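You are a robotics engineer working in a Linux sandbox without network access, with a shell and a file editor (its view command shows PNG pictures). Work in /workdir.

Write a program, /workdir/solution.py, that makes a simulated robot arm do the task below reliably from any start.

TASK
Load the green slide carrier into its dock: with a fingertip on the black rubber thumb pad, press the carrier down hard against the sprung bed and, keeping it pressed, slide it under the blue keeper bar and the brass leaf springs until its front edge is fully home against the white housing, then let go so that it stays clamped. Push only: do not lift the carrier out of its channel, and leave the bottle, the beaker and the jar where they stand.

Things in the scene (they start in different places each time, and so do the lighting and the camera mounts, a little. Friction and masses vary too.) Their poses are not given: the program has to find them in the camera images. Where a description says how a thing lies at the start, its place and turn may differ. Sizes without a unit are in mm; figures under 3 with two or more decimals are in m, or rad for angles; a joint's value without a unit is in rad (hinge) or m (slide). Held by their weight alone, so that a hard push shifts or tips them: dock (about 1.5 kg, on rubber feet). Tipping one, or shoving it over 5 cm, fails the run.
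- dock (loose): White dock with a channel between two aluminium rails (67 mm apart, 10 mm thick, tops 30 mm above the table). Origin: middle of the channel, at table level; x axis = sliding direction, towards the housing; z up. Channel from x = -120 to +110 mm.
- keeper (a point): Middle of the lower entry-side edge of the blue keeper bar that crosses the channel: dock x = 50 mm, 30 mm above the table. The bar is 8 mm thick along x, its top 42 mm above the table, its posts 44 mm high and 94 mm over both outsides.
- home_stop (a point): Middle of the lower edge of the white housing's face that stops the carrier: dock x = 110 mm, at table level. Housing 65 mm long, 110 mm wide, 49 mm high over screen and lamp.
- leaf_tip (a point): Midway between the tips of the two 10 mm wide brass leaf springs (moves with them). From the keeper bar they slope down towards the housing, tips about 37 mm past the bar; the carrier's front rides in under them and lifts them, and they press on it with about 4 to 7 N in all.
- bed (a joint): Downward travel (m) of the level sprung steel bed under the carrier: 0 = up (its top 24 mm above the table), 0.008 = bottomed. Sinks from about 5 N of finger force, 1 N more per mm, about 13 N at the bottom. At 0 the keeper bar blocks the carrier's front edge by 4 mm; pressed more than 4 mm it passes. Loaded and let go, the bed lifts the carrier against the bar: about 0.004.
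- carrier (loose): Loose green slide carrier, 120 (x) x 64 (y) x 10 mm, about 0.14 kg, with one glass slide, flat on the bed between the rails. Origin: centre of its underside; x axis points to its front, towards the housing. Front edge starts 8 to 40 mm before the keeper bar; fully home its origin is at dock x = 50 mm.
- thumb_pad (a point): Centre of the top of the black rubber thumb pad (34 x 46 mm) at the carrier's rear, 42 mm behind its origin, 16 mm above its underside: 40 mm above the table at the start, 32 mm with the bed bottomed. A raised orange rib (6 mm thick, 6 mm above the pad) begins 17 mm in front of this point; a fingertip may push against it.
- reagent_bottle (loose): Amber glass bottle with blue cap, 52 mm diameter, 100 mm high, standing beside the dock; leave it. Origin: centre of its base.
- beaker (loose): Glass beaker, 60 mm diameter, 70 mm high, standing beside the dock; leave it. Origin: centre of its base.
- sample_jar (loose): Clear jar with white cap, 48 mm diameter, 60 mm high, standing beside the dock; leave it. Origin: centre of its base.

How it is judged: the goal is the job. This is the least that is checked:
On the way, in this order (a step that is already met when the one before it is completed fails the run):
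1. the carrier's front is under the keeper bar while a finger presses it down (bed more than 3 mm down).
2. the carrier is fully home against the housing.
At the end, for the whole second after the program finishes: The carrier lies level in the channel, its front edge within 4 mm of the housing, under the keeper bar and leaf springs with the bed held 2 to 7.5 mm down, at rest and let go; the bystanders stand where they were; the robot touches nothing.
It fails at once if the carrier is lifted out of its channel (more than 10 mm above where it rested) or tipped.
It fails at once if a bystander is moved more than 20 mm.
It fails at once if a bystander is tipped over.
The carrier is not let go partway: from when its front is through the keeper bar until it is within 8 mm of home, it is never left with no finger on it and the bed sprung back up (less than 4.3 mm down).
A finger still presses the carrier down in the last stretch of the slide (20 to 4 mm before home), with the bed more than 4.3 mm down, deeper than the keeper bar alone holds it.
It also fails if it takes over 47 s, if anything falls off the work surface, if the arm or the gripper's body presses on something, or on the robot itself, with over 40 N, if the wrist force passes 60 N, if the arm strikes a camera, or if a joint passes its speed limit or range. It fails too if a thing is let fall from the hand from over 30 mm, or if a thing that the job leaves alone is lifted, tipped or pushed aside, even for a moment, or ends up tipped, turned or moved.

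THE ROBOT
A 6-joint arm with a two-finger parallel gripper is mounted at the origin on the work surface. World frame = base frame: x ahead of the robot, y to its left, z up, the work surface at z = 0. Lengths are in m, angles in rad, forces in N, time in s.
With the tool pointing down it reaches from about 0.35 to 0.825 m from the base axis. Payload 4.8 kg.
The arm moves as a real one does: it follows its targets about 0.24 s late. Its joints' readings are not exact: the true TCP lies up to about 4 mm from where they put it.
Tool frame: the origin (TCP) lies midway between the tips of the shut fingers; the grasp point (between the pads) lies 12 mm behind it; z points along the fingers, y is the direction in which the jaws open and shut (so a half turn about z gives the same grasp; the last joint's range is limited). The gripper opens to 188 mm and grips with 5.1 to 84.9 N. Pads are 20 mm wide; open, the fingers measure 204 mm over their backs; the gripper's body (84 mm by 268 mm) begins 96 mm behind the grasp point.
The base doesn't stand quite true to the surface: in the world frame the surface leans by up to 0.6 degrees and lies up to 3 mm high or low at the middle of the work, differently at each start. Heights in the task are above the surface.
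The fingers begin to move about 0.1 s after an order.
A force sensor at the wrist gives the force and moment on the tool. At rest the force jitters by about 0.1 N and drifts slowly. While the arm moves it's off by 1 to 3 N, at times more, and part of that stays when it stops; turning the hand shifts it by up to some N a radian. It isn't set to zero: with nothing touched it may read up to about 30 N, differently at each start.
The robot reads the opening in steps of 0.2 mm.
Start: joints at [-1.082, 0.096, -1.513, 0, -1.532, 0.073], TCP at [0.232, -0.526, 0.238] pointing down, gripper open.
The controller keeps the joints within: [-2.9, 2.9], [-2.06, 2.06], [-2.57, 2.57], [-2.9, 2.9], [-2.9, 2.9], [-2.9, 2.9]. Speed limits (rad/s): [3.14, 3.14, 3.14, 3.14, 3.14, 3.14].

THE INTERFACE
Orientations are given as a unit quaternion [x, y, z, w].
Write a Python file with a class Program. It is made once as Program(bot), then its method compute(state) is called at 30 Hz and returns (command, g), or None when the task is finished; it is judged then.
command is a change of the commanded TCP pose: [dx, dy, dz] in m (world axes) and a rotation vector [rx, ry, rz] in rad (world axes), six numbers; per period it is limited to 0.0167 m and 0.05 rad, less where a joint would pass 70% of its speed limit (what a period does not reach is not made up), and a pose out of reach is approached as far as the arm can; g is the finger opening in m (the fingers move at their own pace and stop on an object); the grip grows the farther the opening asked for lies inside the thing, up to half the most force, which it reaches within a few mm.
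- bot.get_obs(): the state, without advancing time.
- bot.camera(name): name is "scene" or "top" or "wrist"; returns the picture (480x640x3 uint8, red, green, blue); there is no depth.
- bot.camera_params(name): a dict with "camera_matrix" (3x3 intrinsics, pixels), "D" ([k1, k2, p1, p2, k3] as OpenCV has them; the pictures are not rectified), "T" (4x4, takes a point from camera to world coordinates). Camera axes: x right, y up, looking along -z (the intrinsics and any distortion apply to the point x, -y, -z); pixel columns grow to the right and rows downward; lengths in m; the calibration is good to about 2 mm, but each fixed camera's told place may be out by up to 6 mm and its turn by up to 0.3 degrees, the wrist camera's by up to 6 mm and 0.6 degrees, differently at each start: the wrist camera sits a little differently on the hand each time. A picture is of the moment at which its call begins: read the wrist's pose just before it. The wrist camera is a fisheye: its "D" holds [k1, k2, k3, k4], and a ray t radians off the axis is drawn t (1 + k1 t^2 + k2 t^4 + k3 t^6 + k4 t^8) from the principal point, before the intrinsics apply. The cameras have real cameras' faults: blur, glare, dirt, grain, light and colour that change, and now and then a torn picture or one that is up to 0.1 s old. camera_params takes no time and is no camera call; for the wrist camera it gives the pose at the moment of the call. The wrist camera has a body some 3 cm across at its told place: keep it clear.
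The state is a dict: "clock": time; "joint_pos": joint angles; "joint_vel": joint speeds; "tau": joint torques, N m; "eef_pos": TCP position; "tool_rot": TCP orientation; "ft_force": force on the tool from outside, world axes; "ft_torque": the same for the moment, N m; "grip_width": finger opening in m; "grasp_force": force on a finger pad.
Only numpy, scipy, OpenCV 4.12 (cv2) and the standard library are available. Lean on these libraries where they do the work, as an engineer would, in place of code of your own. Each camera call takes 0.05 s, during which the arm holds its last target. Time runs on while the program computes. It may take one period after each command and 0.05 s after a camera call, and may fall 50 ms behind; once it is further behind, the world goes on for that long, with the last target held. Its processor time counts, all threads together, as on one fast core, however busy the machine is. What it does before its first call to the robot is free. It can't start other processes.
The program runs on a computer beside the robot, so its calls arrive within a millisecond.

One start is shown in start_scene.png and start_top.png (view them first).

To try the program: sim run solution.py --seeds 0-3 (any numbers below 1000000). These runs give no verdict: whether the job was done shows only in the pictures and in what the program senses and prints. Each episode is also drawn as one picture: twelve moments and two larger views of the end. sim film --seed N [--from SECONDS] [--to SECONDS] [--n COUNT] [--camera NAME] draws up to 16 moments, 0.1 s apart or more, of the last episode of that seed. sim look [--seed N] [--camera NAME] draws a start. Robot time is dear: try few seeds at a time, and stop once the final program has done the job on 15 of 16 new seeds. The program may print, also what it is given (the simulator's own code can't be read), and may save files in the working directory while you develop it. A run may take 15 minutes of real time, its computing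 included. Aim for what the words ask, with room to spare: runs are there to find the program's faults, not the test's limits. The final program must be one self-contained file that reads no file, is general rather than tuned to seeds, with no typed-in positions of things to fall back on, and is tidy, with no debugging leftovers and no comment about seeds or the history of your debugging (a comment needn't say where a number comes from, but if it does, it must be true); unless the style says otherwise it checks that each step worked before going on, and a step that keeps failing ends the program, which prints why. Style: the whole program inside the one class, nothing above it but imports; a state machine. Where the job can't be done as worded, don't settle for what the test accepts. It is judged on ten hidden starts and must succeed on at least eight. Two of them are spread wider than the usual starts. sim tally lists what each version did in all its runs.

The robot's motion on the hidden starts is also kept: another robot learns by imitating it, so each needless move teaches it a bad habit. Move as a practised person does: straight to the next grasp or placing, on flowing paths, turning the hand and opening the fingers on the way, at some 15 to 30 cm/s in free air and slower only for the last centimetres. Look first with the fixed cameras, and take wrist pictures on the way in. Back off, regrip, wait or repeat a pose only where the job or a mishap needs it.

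View /workdir/start_scene.png

View /workdir/start_top.png

```bash
cd /workdir; ls -la; sim --help; sim run --help; sim look --help; sim film --help; nproc; python3 -c "import cv2,scipy;print(cv2.__version__,scipy.__version__)"
```

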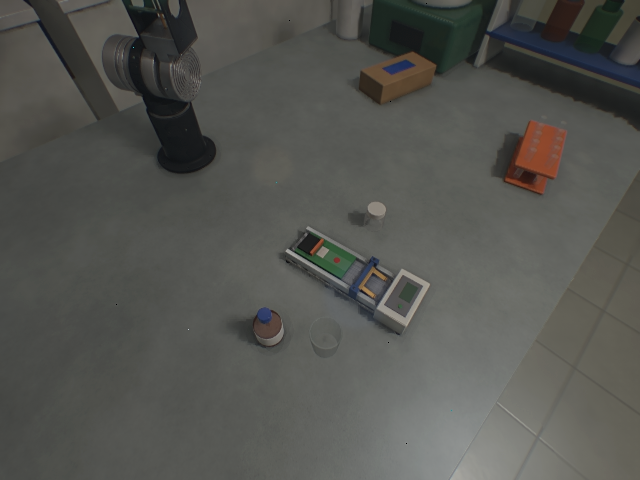

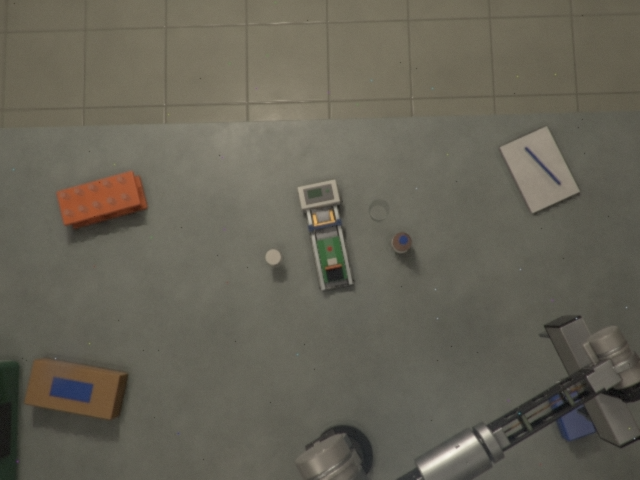

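```text
total 612
drwxr-xr-x  3 agent agent   4096 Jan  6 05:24 .
drwxr-xr-x 23 root  root    4096 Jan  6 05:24 ..
drwxr-xr-x  2 agent agent   4096 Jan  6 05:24 pics
-rw-r--r--  1 agent agent 270538 Jan  1  1970 start_scene.png
-rw-r--r--  1 agent agent 338140 Jan  1  1970 start_top.png
usage: sim [-h] {run,look,film,tally} ...

positional arguments:
  {run,look,film,tally}

options:
  -h, --help            show this help message and exit
usage: sim run [-h] [--seeds SEEDS] [--film] program

positional arguments:
  program

options:
  -h, --help     show this help message and exit
  --seeds SEEDS
  --film
usage: sim look [-h] [--seed SEED] [--camera CAMERA]

options:
  -h, --help       show this help message and exit
  --seed SEED
  --camera CAMERA
usage: sim film [-h] [--seed SEED] [--from START] [--to STOP] [--n N]
                [--camera CAMERA]

options:
  -h, --help       show this help message and exit
  --seed SEED
  --from START
  --to STOP
  --n N
  --camera CAMERA
4
4.12.0 1.16.1
```

```bash
cd /workdir; for s in 1 2 3 4 5 6; do sim look --seed $s --camera top; done; sim look --seed 1 --camera wrist; sim look --seed 1; ls pics
cat > probe.py <<'E'
import numpy as np, cv2
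class Program:
    def __init__(s,bot):
        s.bot=bot
        np.set_printoptions(precision=4,suppress=True)
        print(bot.get_obs())
        for n in ("scene","top","wrist"):
            print(n,bot.camera_params(n))
    def compute(s,st): return None
E
sim run probe.py --seeds 1
```

```text
picture: /workdir/pics/look_1.png
picture: /workdir/pics/look_2.png
picture: /workdir/pics/look_3.png
picture: /workdir/pics/look_4.png
picture: /workdir/pics/look_5.png
picture: /workdir/pics/look_6.png
picture: /workdir/pics/look_7.png
picture: /workdir/pics/look_8.png
look_1.png
look_2.png
look_3.png
look_4.png
look_5.png
look_6.png
look_7.png
look_8.png
seed 1: ran (1.3 s)
  peaks (forces smoothed over 0.04 s; joint_speed as a share of its limit): {'wrist_N': 2.23, 'joint_speed': 0.01}
  printed:
    {'clock': 0.0, 'joint_pos': array([-1.085 ,  0.1009, -1.5195,  0.0045, -1.5287,  0.0732]), 'joint_vel': array([-0.    , -0.0052,  0.0069, -0.0026,  0.0131,  0.0023]), 'tau': array([  0.18  , -22.4049,  19.6426,  -1.2091,  -0.2687,   0.0064]), 'eef_pos': array([ 0.2316, -0.5248,  0.2322]), 'tool_rot': array([ 0.8369, -0.5473, -0.0022, -0.0038]), 'ft_force': array([  2.4564, -15.3086,  -6.9896]), 'ft_torque': array([0.0415, 0.0061, 0.0129]), 'grasp_force': 0.0, 'grip_width': 0.18821200000000002}
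    scene {'camera_matrix': array([[330.2667,   0.    , 319.5   ],
           [  0.    , 330.2667, 239.5   ],
           [  0.    ,   0.    ,   1.    ]]), 'D': array([-0.0033,  0.0014,  0.    ,  0.    ,  0.    ]), 'T': array([[ 0.7825, -0.5   ,  0.3712,  0.7851],
           [ 0.6227,  0.6287, -0.4658, -0.3068],
           [-0.0005,  0.5956,  0.8033,  0.6063],
           [ 0.    ,  0.    ,  0.    ,  1.    ]])}
    top {'camera_matrix': array([[605.0667,   0.    , 336.3   ],
           [  0.    , 605.0667, 253.7667],
           [  0.    ,   0.    ,   1.    ]]), 'D': array([-0.0024,  0.    ,  0.    ,  0.    ,  0.    ]), 'T': array([[-0.0201,  0.9945, -0.1032,  0.3619],
           [-0.9998, -0.0204, -0.0015,  0.0097],
           [-0.0036,  0.1031,  0.9947,  1.7115],
           [ 0.    ,  0.    ,  0.    ,  1.    ]])}
    wrist {'camera_matrix': array([[265.145,   0.   , 315.96 ],
           [  0.   , 265.475, 238.75 ],
           [  0.   ,   0.   ,   1.   ]]), 'D': array([-0.0184, -0.0012, -0.0013,  0.    ]), 'T': array([[-0.9163,  0.3916,  0.0841,  0.2386],
           [-0.4005, -0.8942, -0.1998, -0.5955],
           [-0.003 , -0.2168,  0.9762,  0.434 ],
           [ 0.    ,  0.    ,  0.    ,  1.    ]])}
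1 run
```

```bash
cd /workdir; python3 -c "
import cv2,numpy as np
I=[cv2.imread(f'pics/look_{i}.png') for i in range(1,9)]
print([i.shape for i in I])
cv2.imwrite('m.png',np.vstack([np.hstack(I[0:3]),np.hstack(I[3:6])]))
cv2.imwrite('m2.png',np.hstack(I[6:8]))
"
```

View /workdir/m.png

View /workdir/m2.png

```text
[(480, 640, 3), (480, 640, 3), (480, 640, 3), (480, 640, 3), (480, 640, 3), (480, 640, 3), (480, 640, 3), (480, 640, 3)]
```

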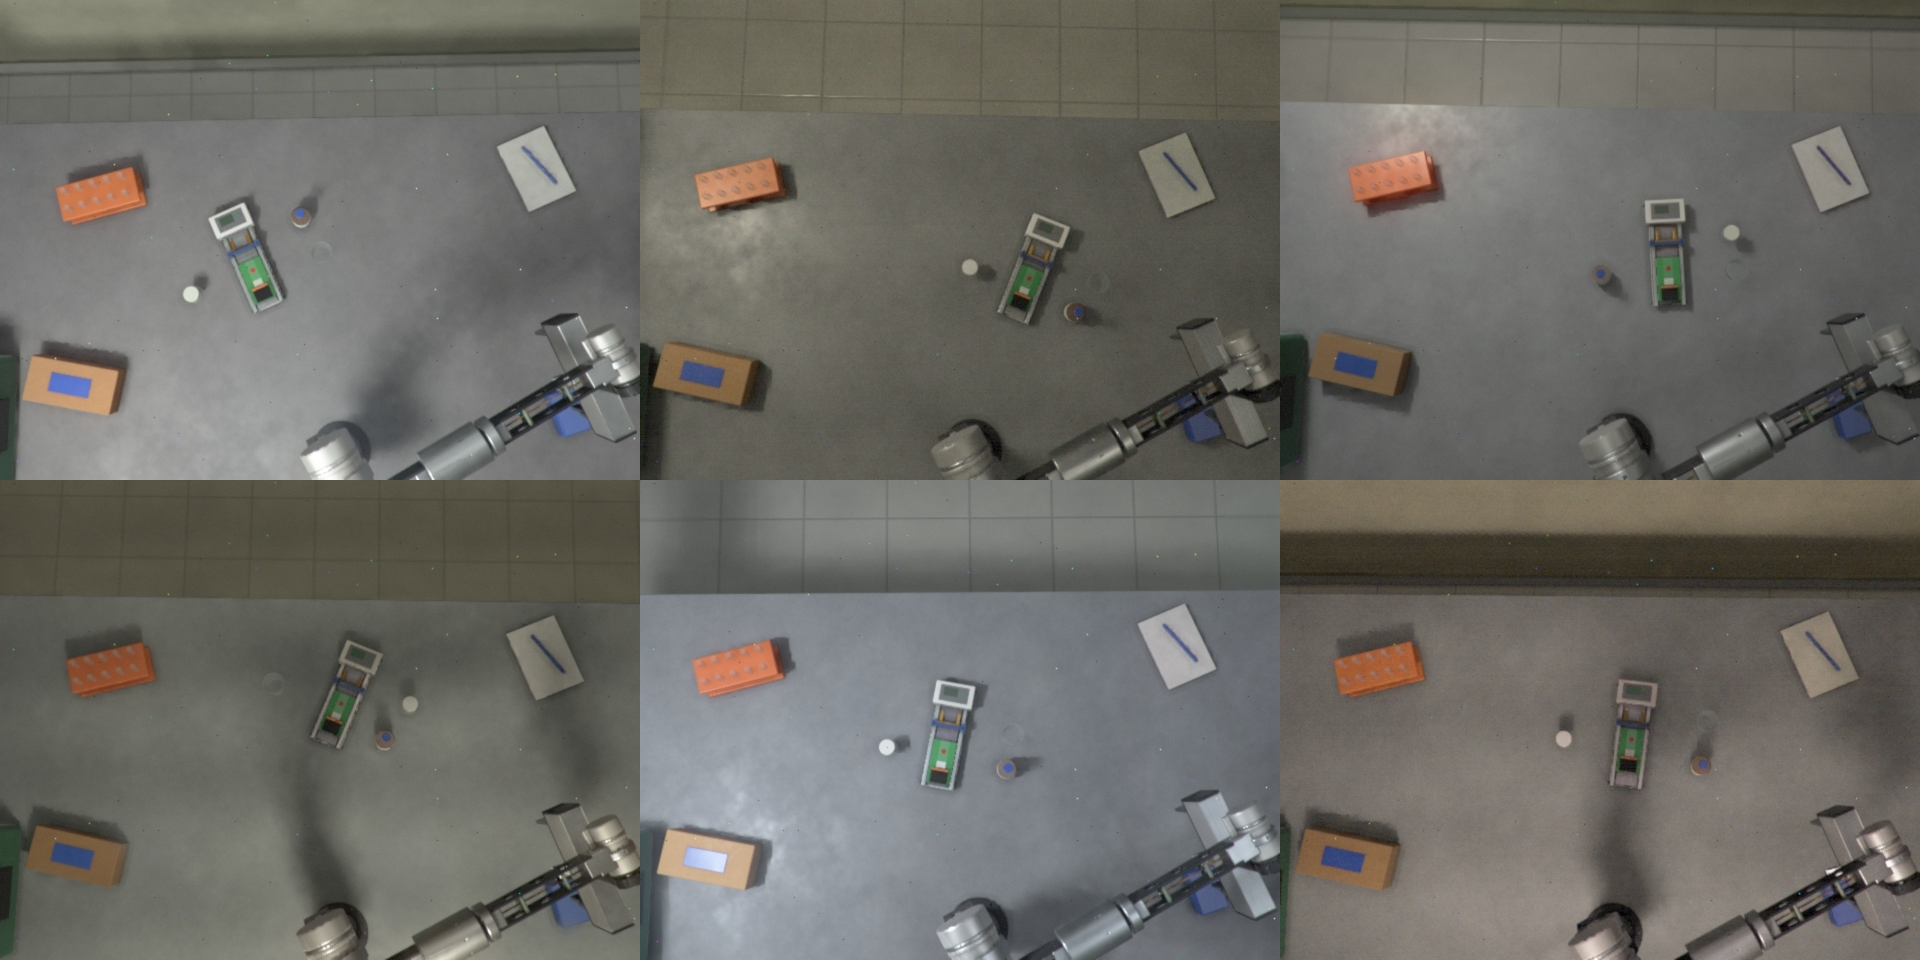

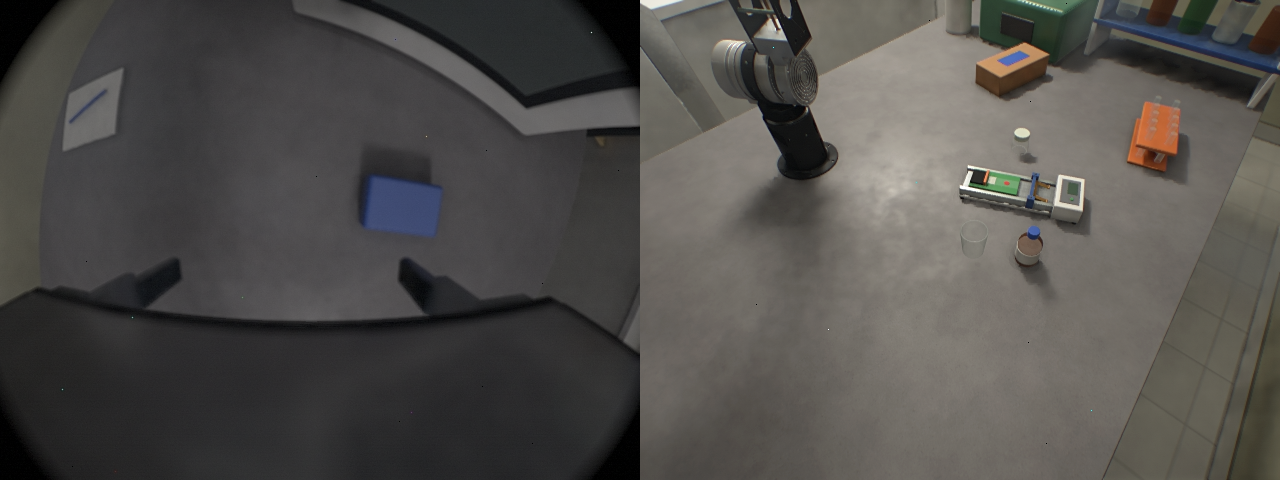

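```bash
cd /workdir; mkdir -p data; cat > probe.py <<'E'
import numpy as np, cv2, pickle, time
from scipy.spatial.transform import Rotation as R
class Program:
    def __init__(s,bot):
        s.bot=bot; s.rec=[]; s.log=[]
        for n in ("top","scene"): s.snap(n)
        im,cp=s.rec[0]['im'],s.rec[0]['cp']
        f=im.astype(float); g=(f[...,1]-np.maximum(f[...,0],f[...,2]))/(f.sum(2)+30)
        m=(g>0.07).astype(np.uint8); m[:,:100]=0
        m=cv2.morphologyEx(m,cv2.MORPH_CLOSE,np.ones((5,5)))
        n,l,st,c=cv2.connectedComponentsWithStats(m); k=1+np.argmax(st[1:,4])
        v,u=np.nonzero(l==k); K=cp['camera_matrix'];T=cp['T']
        d=np.c_[(u-K[0,2])/K[0,0],-(v-K[1,2])/K[1,1],-np.ones(len(u))]@T[:3,:3].T
        P=T[:3,3]+d*((0.034-T[2,3])/d[:,2])[:,None]
        c=P.mean(0); w,V=np.linalg.eigh(np.cov(P[:,:2].T)); a=V[:,1]*np.sign(V[0,1])
        s.yaw=np.arctan2(a[1],a[0]); s.pad=c-0.058*np.r_[a,0]; print(s.pad,s.yaw)
        o=bot.get_obs(); s.p=o['eef_pos'].copy(); s.r=R.from_quat(o['tool_rot']); s.p0=s.p.copy(); s.r0=s.r
        s.r1=R.from_euler('z',s.yaw)*R.from_euler('x',np.pi); s.k=0
    def snap(s,n):
        o=s.bot.get_obs(); cp=s.bot.camera_params(n); s.rec.append(dict(n=n,o=o,cp=cp,im=s.bot.camera(n)))
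    def compute(s,st):
        s.k+=1; k=s.k; s.log.append((st,s.p.copy()))
        sm=lambda u:(lambda u:u**3*(10-15*u+6*u*u))(np.clip(u,0,1))
        a=sm(k/90); b=sm((k-100)/40)
        p=s.p0+(np.r_[s.pad[:2],0.15]-s.p0)*a+np.array([0,0,-0.085])*b
        r=R.from_rotvec((s.r1*s.r0.inv()).as_rotvec()*a)*s.r0
        if k in (55,65,75,85,100,118,125,135,160): s.snap('wrist')
        if k==161:
            s.snap('scene');s.snap('top')
            pickle.dump((s.rec,s.log),open('data/p_%d.pkl'%int(time.time()*10),'wb')); return None
        c=np.r_[p-s.p,(r*s.r.inv()).as_rotvec()]; s.p,s.r=p,r
        return c,0.0
E
sim run probe.py --seeds 1-2; ls data
```

```text
seed 1: ran (7.28 s)
  peaks (forces smoothed over 0.04 s; joint_speed as a share of its limit): {'wrist_N': 5.63, 'joint_speed': 0.41}
  printed:
    [0.427039   0.21529314 0.034     ] 0.42589443735524074
seed 2: ran (7.28 s)
  peaks (forces smoothed over 0.04 s; joint_speed as a share of its limit): {'wrist_N': 2.53, 'joint_speed': 0.19}
  printed:
    [ 0.41290902 -0.11816587  0.034     ] -0.4457052412656583
seed 1 drawn, picture: /workdir/pics/film_3_1.png
seed 2 drawn, picture: /workdir/pics/film_3_2.png
2 run
p_17992132562.pkl
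p_17992132567.pkl
```

```bash
cd /workdir; cat > v.py <<'E'
import pickle,glob,cv2,numpy as np
np.set_printoptions(precision=4,suppress=True,linewidth=160)
from scipy.spatial.transform import Rotation as R
fs=sorted(glob.glob('data/p_*'))
rows=[];big=[]
for f in fs:
    rec,log=pickle.load(open(f,'rb'))
    w=[r for r in rec if r['n']=='wrist']
    rows.append(np.hstack([w[i]['im'] for i in (1,4,8)]))
    big.append(np.hstack([cv2.resize(w[i]['im'][90:330,230:430],None,fx=3,fy=3,interpolation=cv2.INTER_CUBIC) for i in (4,6,8)]))
    for st,p in log[::8]: print(round(st['clock'],2),p,st['eef_pos']-p,st['ft_force'],st['grip_width'])
    r=w[-1];Rt=R.from_quat(r['o']['tool_rot']).as_matrix();print(Rt.T@(r['cp']['T'][:3,3]-r['o']['eef_pos']),Rt.T@r['cp']['T'][:3,:3])
cv2.imwrite('m.png',np.vstack(rows)[...,::-1]);cv2.imwrite('m2.png',np.vstack(big)[...,::-1])
E
python3 v.py
```

View /workdir/m.png

View /workdir/m2.png

View /workdir/pics/film_3_1.png

```text
0.1 [ 0.2335 -0.5239  0.2346] [0. 0. 0.] [ -0.5335  -5.9919 -23.5007] 0.18821200000000002
0.37 [ 0.2346 -0.5214  0.2341] [-0.0011 -0.0025  0.0007] [ -0.9038  -6.1286 -23.3857] 0.158039
0.63 [ 0.241  -0.5067  0.231 ] [-0.0069 -0.0149  0.0067] [ -0.8209  -5.7249 -23.1309] 0.093895
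0.9 [ 0.2553 -0.4744  0.2243] [-0.0145 -0.0291  0.0096] [ -0.1456  -6.8557 -22.8053] 0.029329
1.17 [ 0.2772 -0.4249  0.214 ] [-0.0191 -0.0434  0.0129] [ -1.1689  -6.9176 -22.8691] 0.000422
1.43 [ 0.3046 -0.3629  0.201 ] [-0.0234 -0.0545  0.0156] [ -0.1377  -6.7475 -24.6526] 0.000422
1.7 [ 0.3344 -0.2957  0.187 ] [-0.0251 -0.0596  0.0168] [ -0.2662  -6.653  -23.9508] 0.000422
2.02 [ 0.3627 -0.2317  0.1737] [-0.0186 -0.0455  0.0141] [ -2.0267  -4.6466 -23.6082] 0.000422
2.28 [ 0.3862 -0.1785  0.1626] [-0.0196 -0.0462  0.014 ] [  1.0095  -6.0988 -23.5152] 0.000422
2.6 [ 0.4025 -0.1417  0.1549] [-0.0133 -0.0304  0.011 ] [ -0.2228  -5.968  -23.0328] 0.000422
2.92 [ 0.4108 -0.1228  0.151 ] [-0.0067 -0.0153  0.0092] [ -0.6547  -5.2654 -23.3742] 0.000422
3.23 [ 0.4129 -0.1182  0.15  ] [-0.0028 -0.0058  0.005 ] [ -0.3989  -6.5399 -23.2986] 0.000422
3.5 [ 0.4129 -0.1182  0.15  ] [-0.0015 -0.0028  0.004 ] [ -0.3469  -5.9642 -23.0402] 0.000422
3.82 [ 0.4129 -0.1182  0.1493] [-0.0013 -0.0022  0.0046] [ -0.5446  -6.0381 -22.8885] 0.000422
4.08 [ 0.4129 -0.1182  0.1361] [-0.0011 -0.0021  0.0147] [ -0.1284  -6.3706 -22.8865] 0.000422
4.4 [ 0.4129 -0.1182  0.1075] [-0.0013 -0.0021  0.0236] [ -0.9115  -5.6333 -23.3585] 0.000422
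4.72 [ 0.4129 -0.1182  0.0789] [-0.0012 -0.0023  0.0239] [  0.1409  -6.3395 -22.2992] 0.000422
5.03 [ 0.4129 -0.1182  0.0657] [-0.0013 -0.0022  0.0126] [ -1.2619  -5.6036 -24.4743] 0.000422
5.3 [ 0.4129 -0.1182  0.065 ] [-0.0012 -0.0022  0.0056] [ -0.7302  -5.5903 -23.6009] 0.000422
5.57 [ 0.4129 -0.1182  0.065 ] [-0.0012 -0.0022  0.0041] [ -0.6738  -5.766  -23.1422] 0.000422
5.88 [ 0.4129 -0.1182  0.065 ] [-0.0012 -0.0022  0.0039] [ -0.5524  -5.9157 -23.0449] 0.000422
[ 0.0661  0.0211 -0.2024] [[-0.0004  0.9779  0.2092]
 [ 1.      0.0006 -0.0008]
 [-0.0009  0.2092 -0.9779]]
0.1 [ 0.2316 -0.5246  0.2318] [0. 0. 0.] [  2.9085 -15.2024  -8.7784] 0.18821200000000002
0.37 [ 0.2327 -0.5201  0.2313] [-0.0012 -0.0046  0.0007] [  2.7752 -15.2236  -8.0435] 0.158039
0.63 [ 0.2398 -0.4934  0.2283] [-0.0058 -0.0239  0.0077] [  2.2756 -15.3406  -9.1353] 0.093895
0.9 [ 0.2554 -0.4345  0.2218] [-0.012  -0.0495  0.0122] [  2.5263 -15.3468  -8.4465] 0.029329
1.17 [ 0.2792 -0.3442  0.2118] [-0.018  -0.0763  0.0162] [  1.1326 -16.1861 -10.0621] 0.000422
1.43 [ 0.3091 -0.2311  0.1993] [-0.0208 -0.097   0.0193] [  5.7359 -13.5398 -10.4134] 0.000422
1.7 [ 0.3415 -0.1086  0.1858] [-0.0209 -0.1063  0.0203] [  1.641  -15.5443  -9.2499] 0.000422
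2.02 [0.3723 0.0083 0.1729] [-0.0156 -0.0808  0.0168] [  2.9198 -13.5473  -9.3957] 0.000422
2.28 [0.398  0.1053 0.1622] [-0.0233 -0.0843  0.0154] [  4.773  -13.3948  -7.2798] 0.000422
2.6 [0.4157 0.1724 0.1547] [-0.0163 -0.0561  0.0128] [  2.3649 -12.6082  -8.1157] 0.000422
2.92 [0.4248 0.2068 0.1509] [-0.0096 -0.0278  0.0099] [  2.4286 -13.8519  -8.7258] 0.000422
3.23 [0.427  0.2152 0.15  ] [-0.0017 -0.0083  0.0074] [  3.4732 -13.2306  -9.2273] 0.000422
3.5 [0.427  0.2153 0.15  ] [ 0.0003 -0.0026  0.0068] [  2.9114 -13.3263  -8.7594] 0.000422
3.82 [0.427  0.2153 0.1493] [ 0.0007 -0.0016  0.0074] [  3.4146 -13.5656  -8.9779] 0.000422
4.08 [0.427  0.2153 0.1361] [ 0.0022 -0.0005  0.0197] [  2.7338 -13.5212  -8.3067] 0.000422
4.4 [0.427  0.2153 0.1075] [ 0.0011 -0.0011  0.0273] [  2.6408 -13.5928  -7.6842] 0.000422
4.72 [0.427  0.2153 0.0789] [ 0.0006 -0.0014  0.0269] [  3.1661 -13.9409  -8.4548] 0.000422
5.03 [0.427  0.2153 0.0657] [ 0.0006 -0.0014  0.0154] [  2.6714 -13.884   -8.5595] 0.000422
5.3 [0.427  0.2153 0.065 ] [ 0.0007 -0.0013  0.0084] [  2.8749 -13.7897  -8.5296] 0.000422
5.57 [0.427  0.2153 0.065 ] [ 0.0007 -0.0013  0.007 ] [  3.0594 -13.4496  -8.0741] 0.000422
5.88 [0.427  0.2153 0.065 ] [ 0.0008 -0.0015  0.0068] [  2.7257 -13.7064  -8.4237] 0.000422
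[ 0.0661  0.0211 -0.2024] [[-0.0004  0.9779  0.2092]
 [ 1.      0.0006 -0.0008]
 [-0.0009  0.2092 -0.9779]]
```

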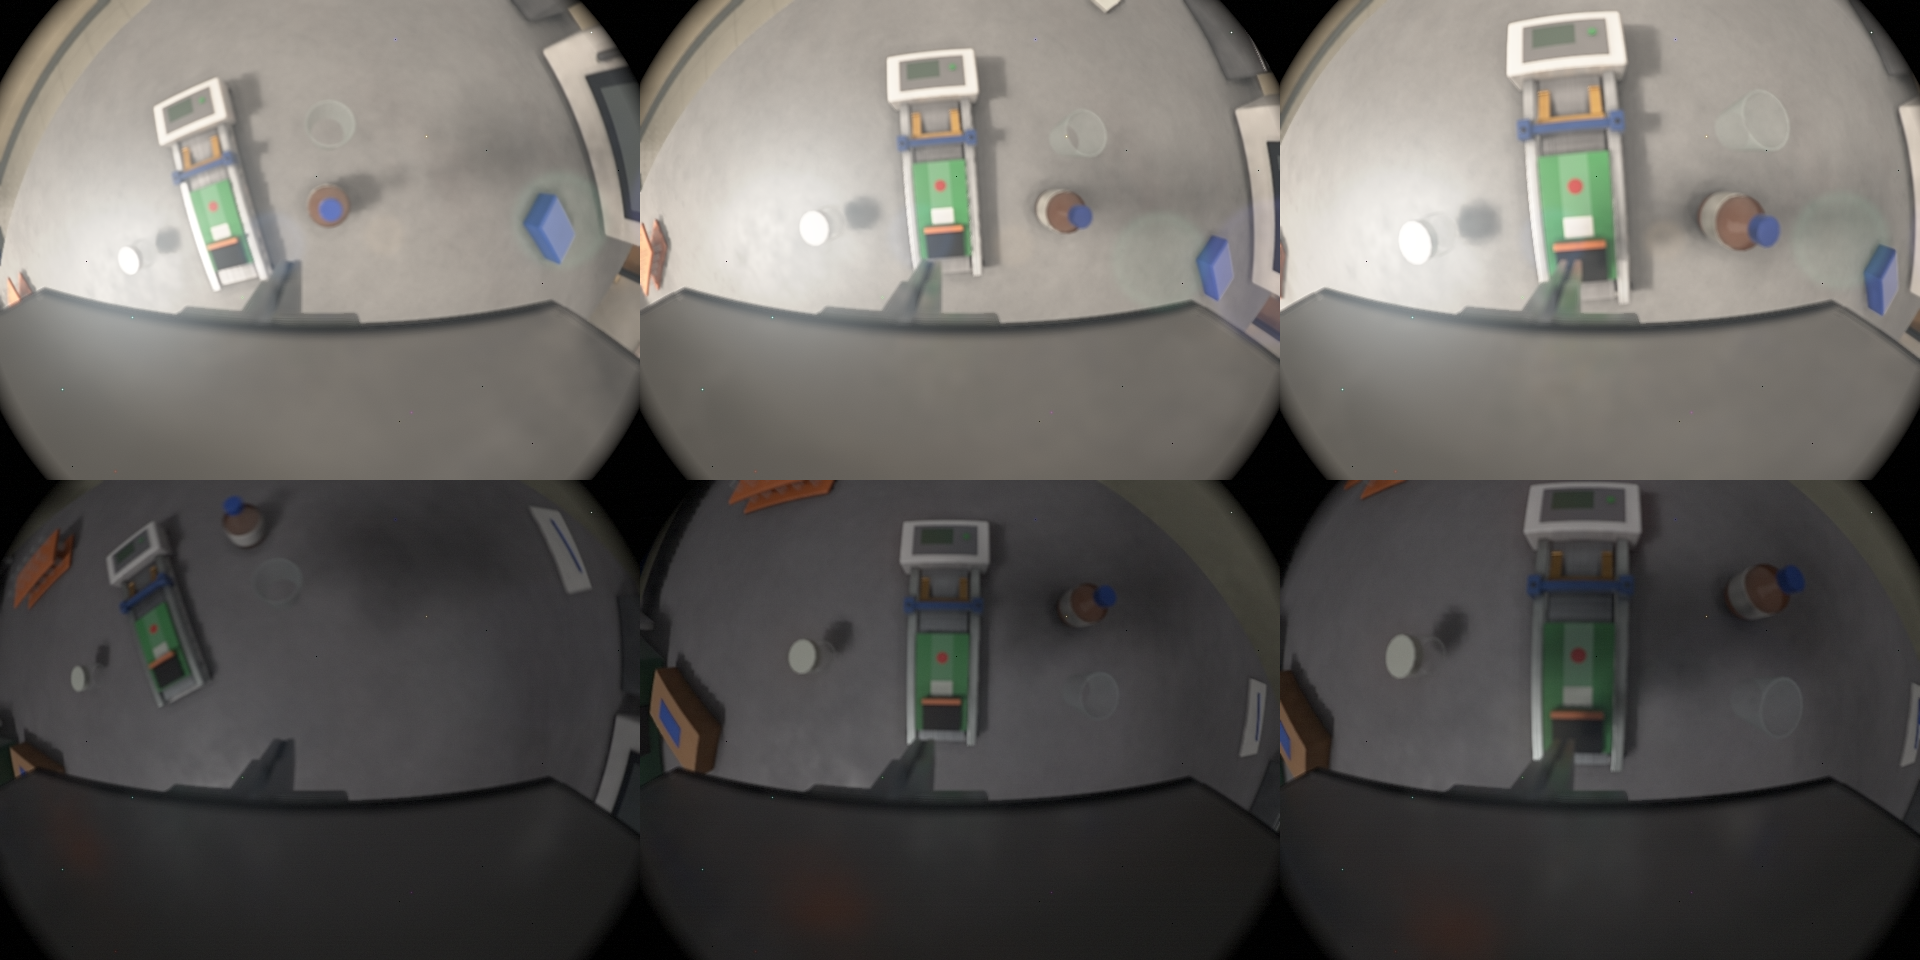

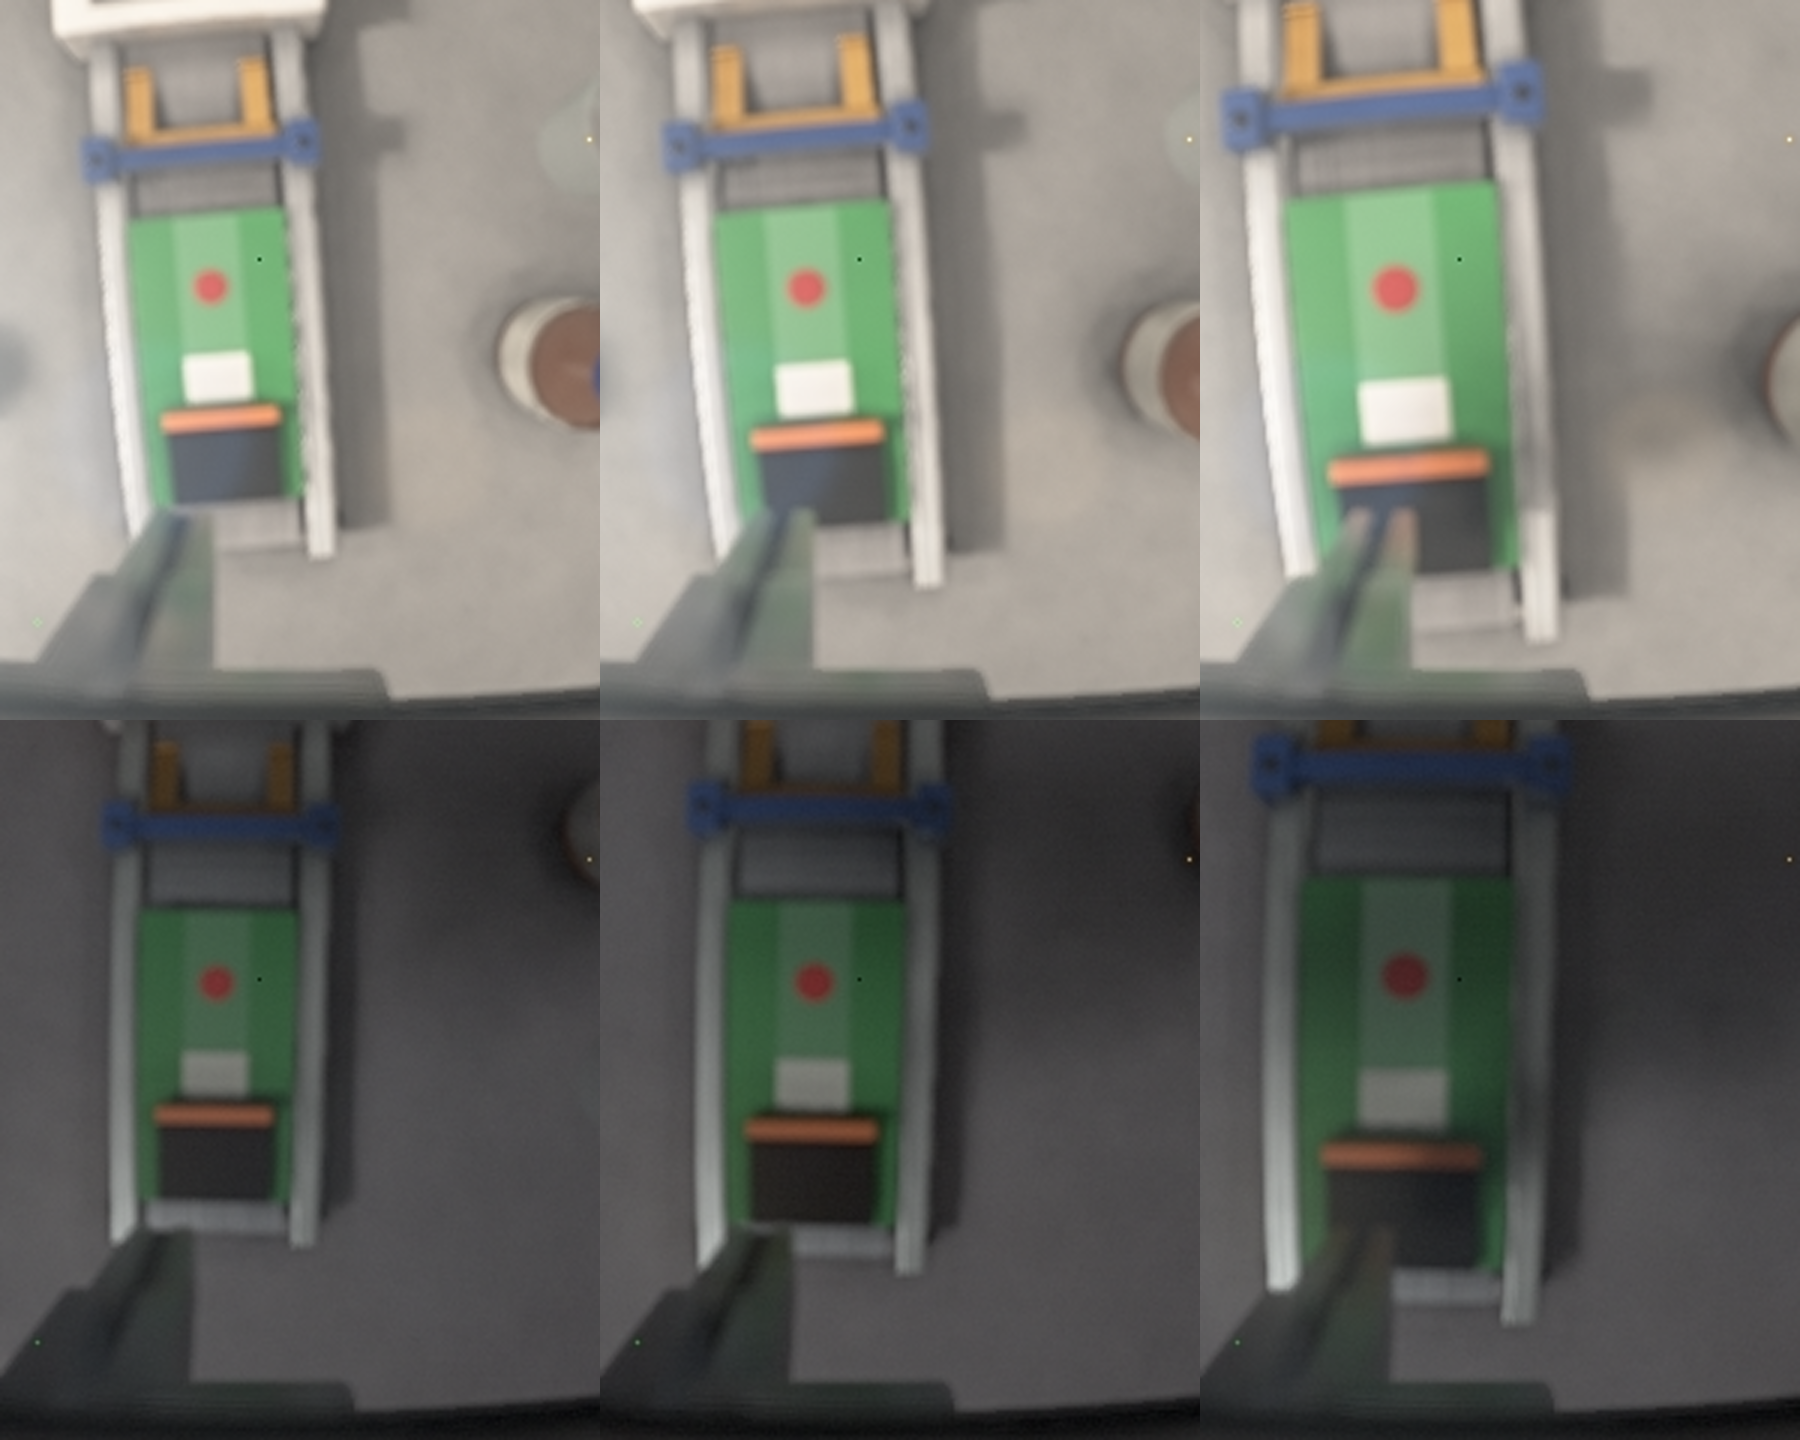

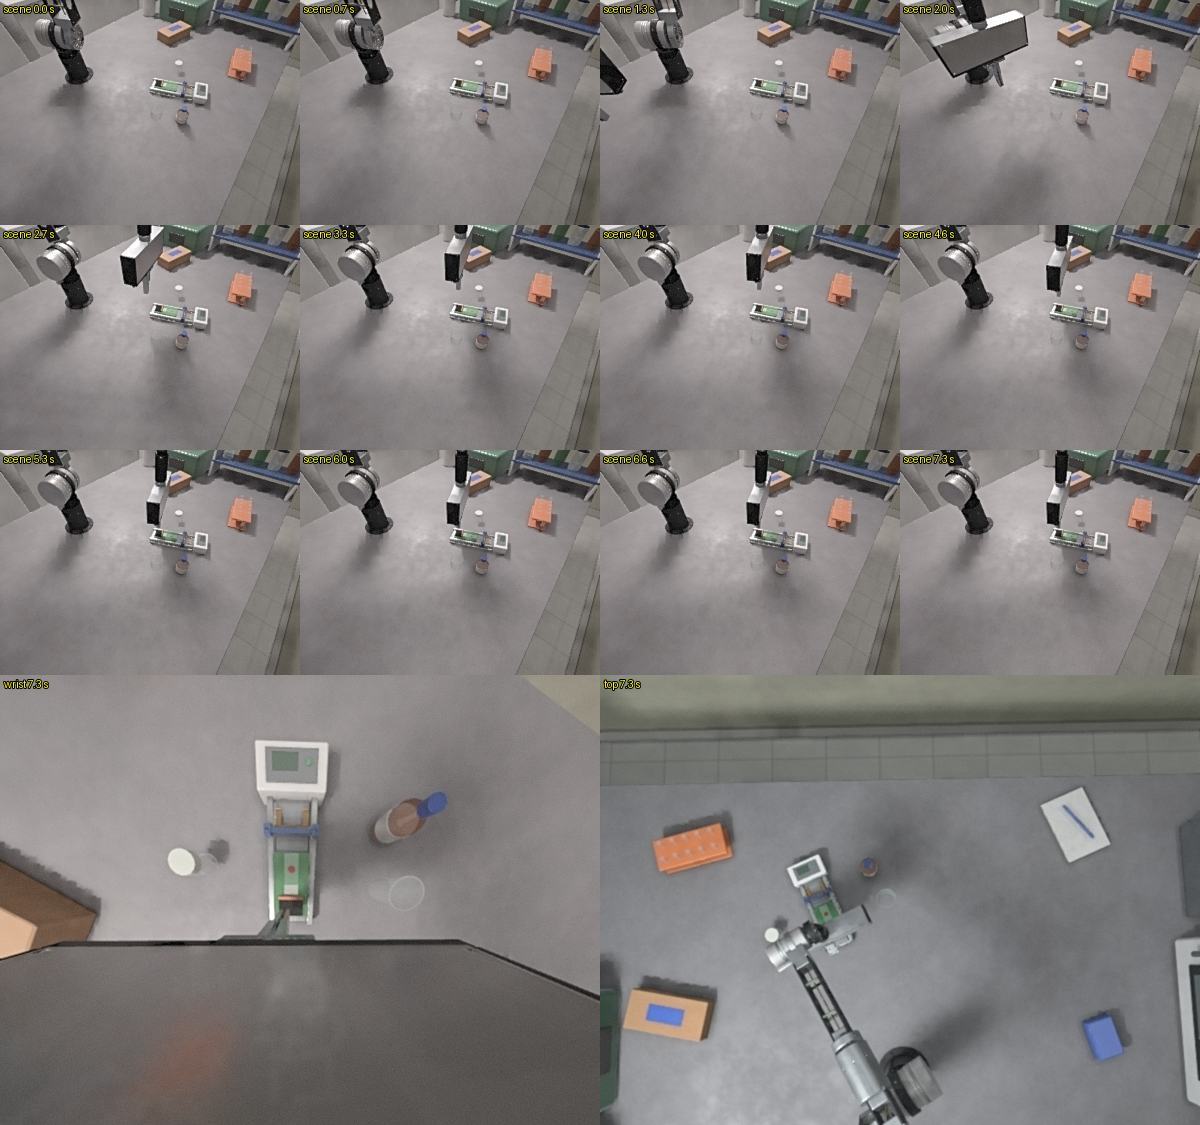

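```bash
cd /workdir; mkdir -p lk; for s in $(seq 1 24); do for c in wrist top; do f=$(sim look --seed $s --camera $c | sed 's/picture: //'); mv $f lk/${c}_$s.png; done; done; python3 -c "
import cv2,numpy as np
I=[cv2.resize(cv2.imread(f'lk/wrist_{i}.png')[235:325,90:490],None,fx=1.6,fy=1.6,interpolation=cv2.INTER_CUBIC) for i in range(1,25)]
cv2.imwrite('m.png',np.vstack([np.hstack(I[k:k+3]) for k in range(0,24,3)]))
I=[cv2.imread(f'lk/top_{i}.png')[110:370,160:480] for i in range(1,25)]
cv2.imwrite('m2.png',np.vstack([np.hstack(I[k:k+6]) for k in range(0,24,6)]))
"
```

View /workdir/m.png

View /workdir/m2.png

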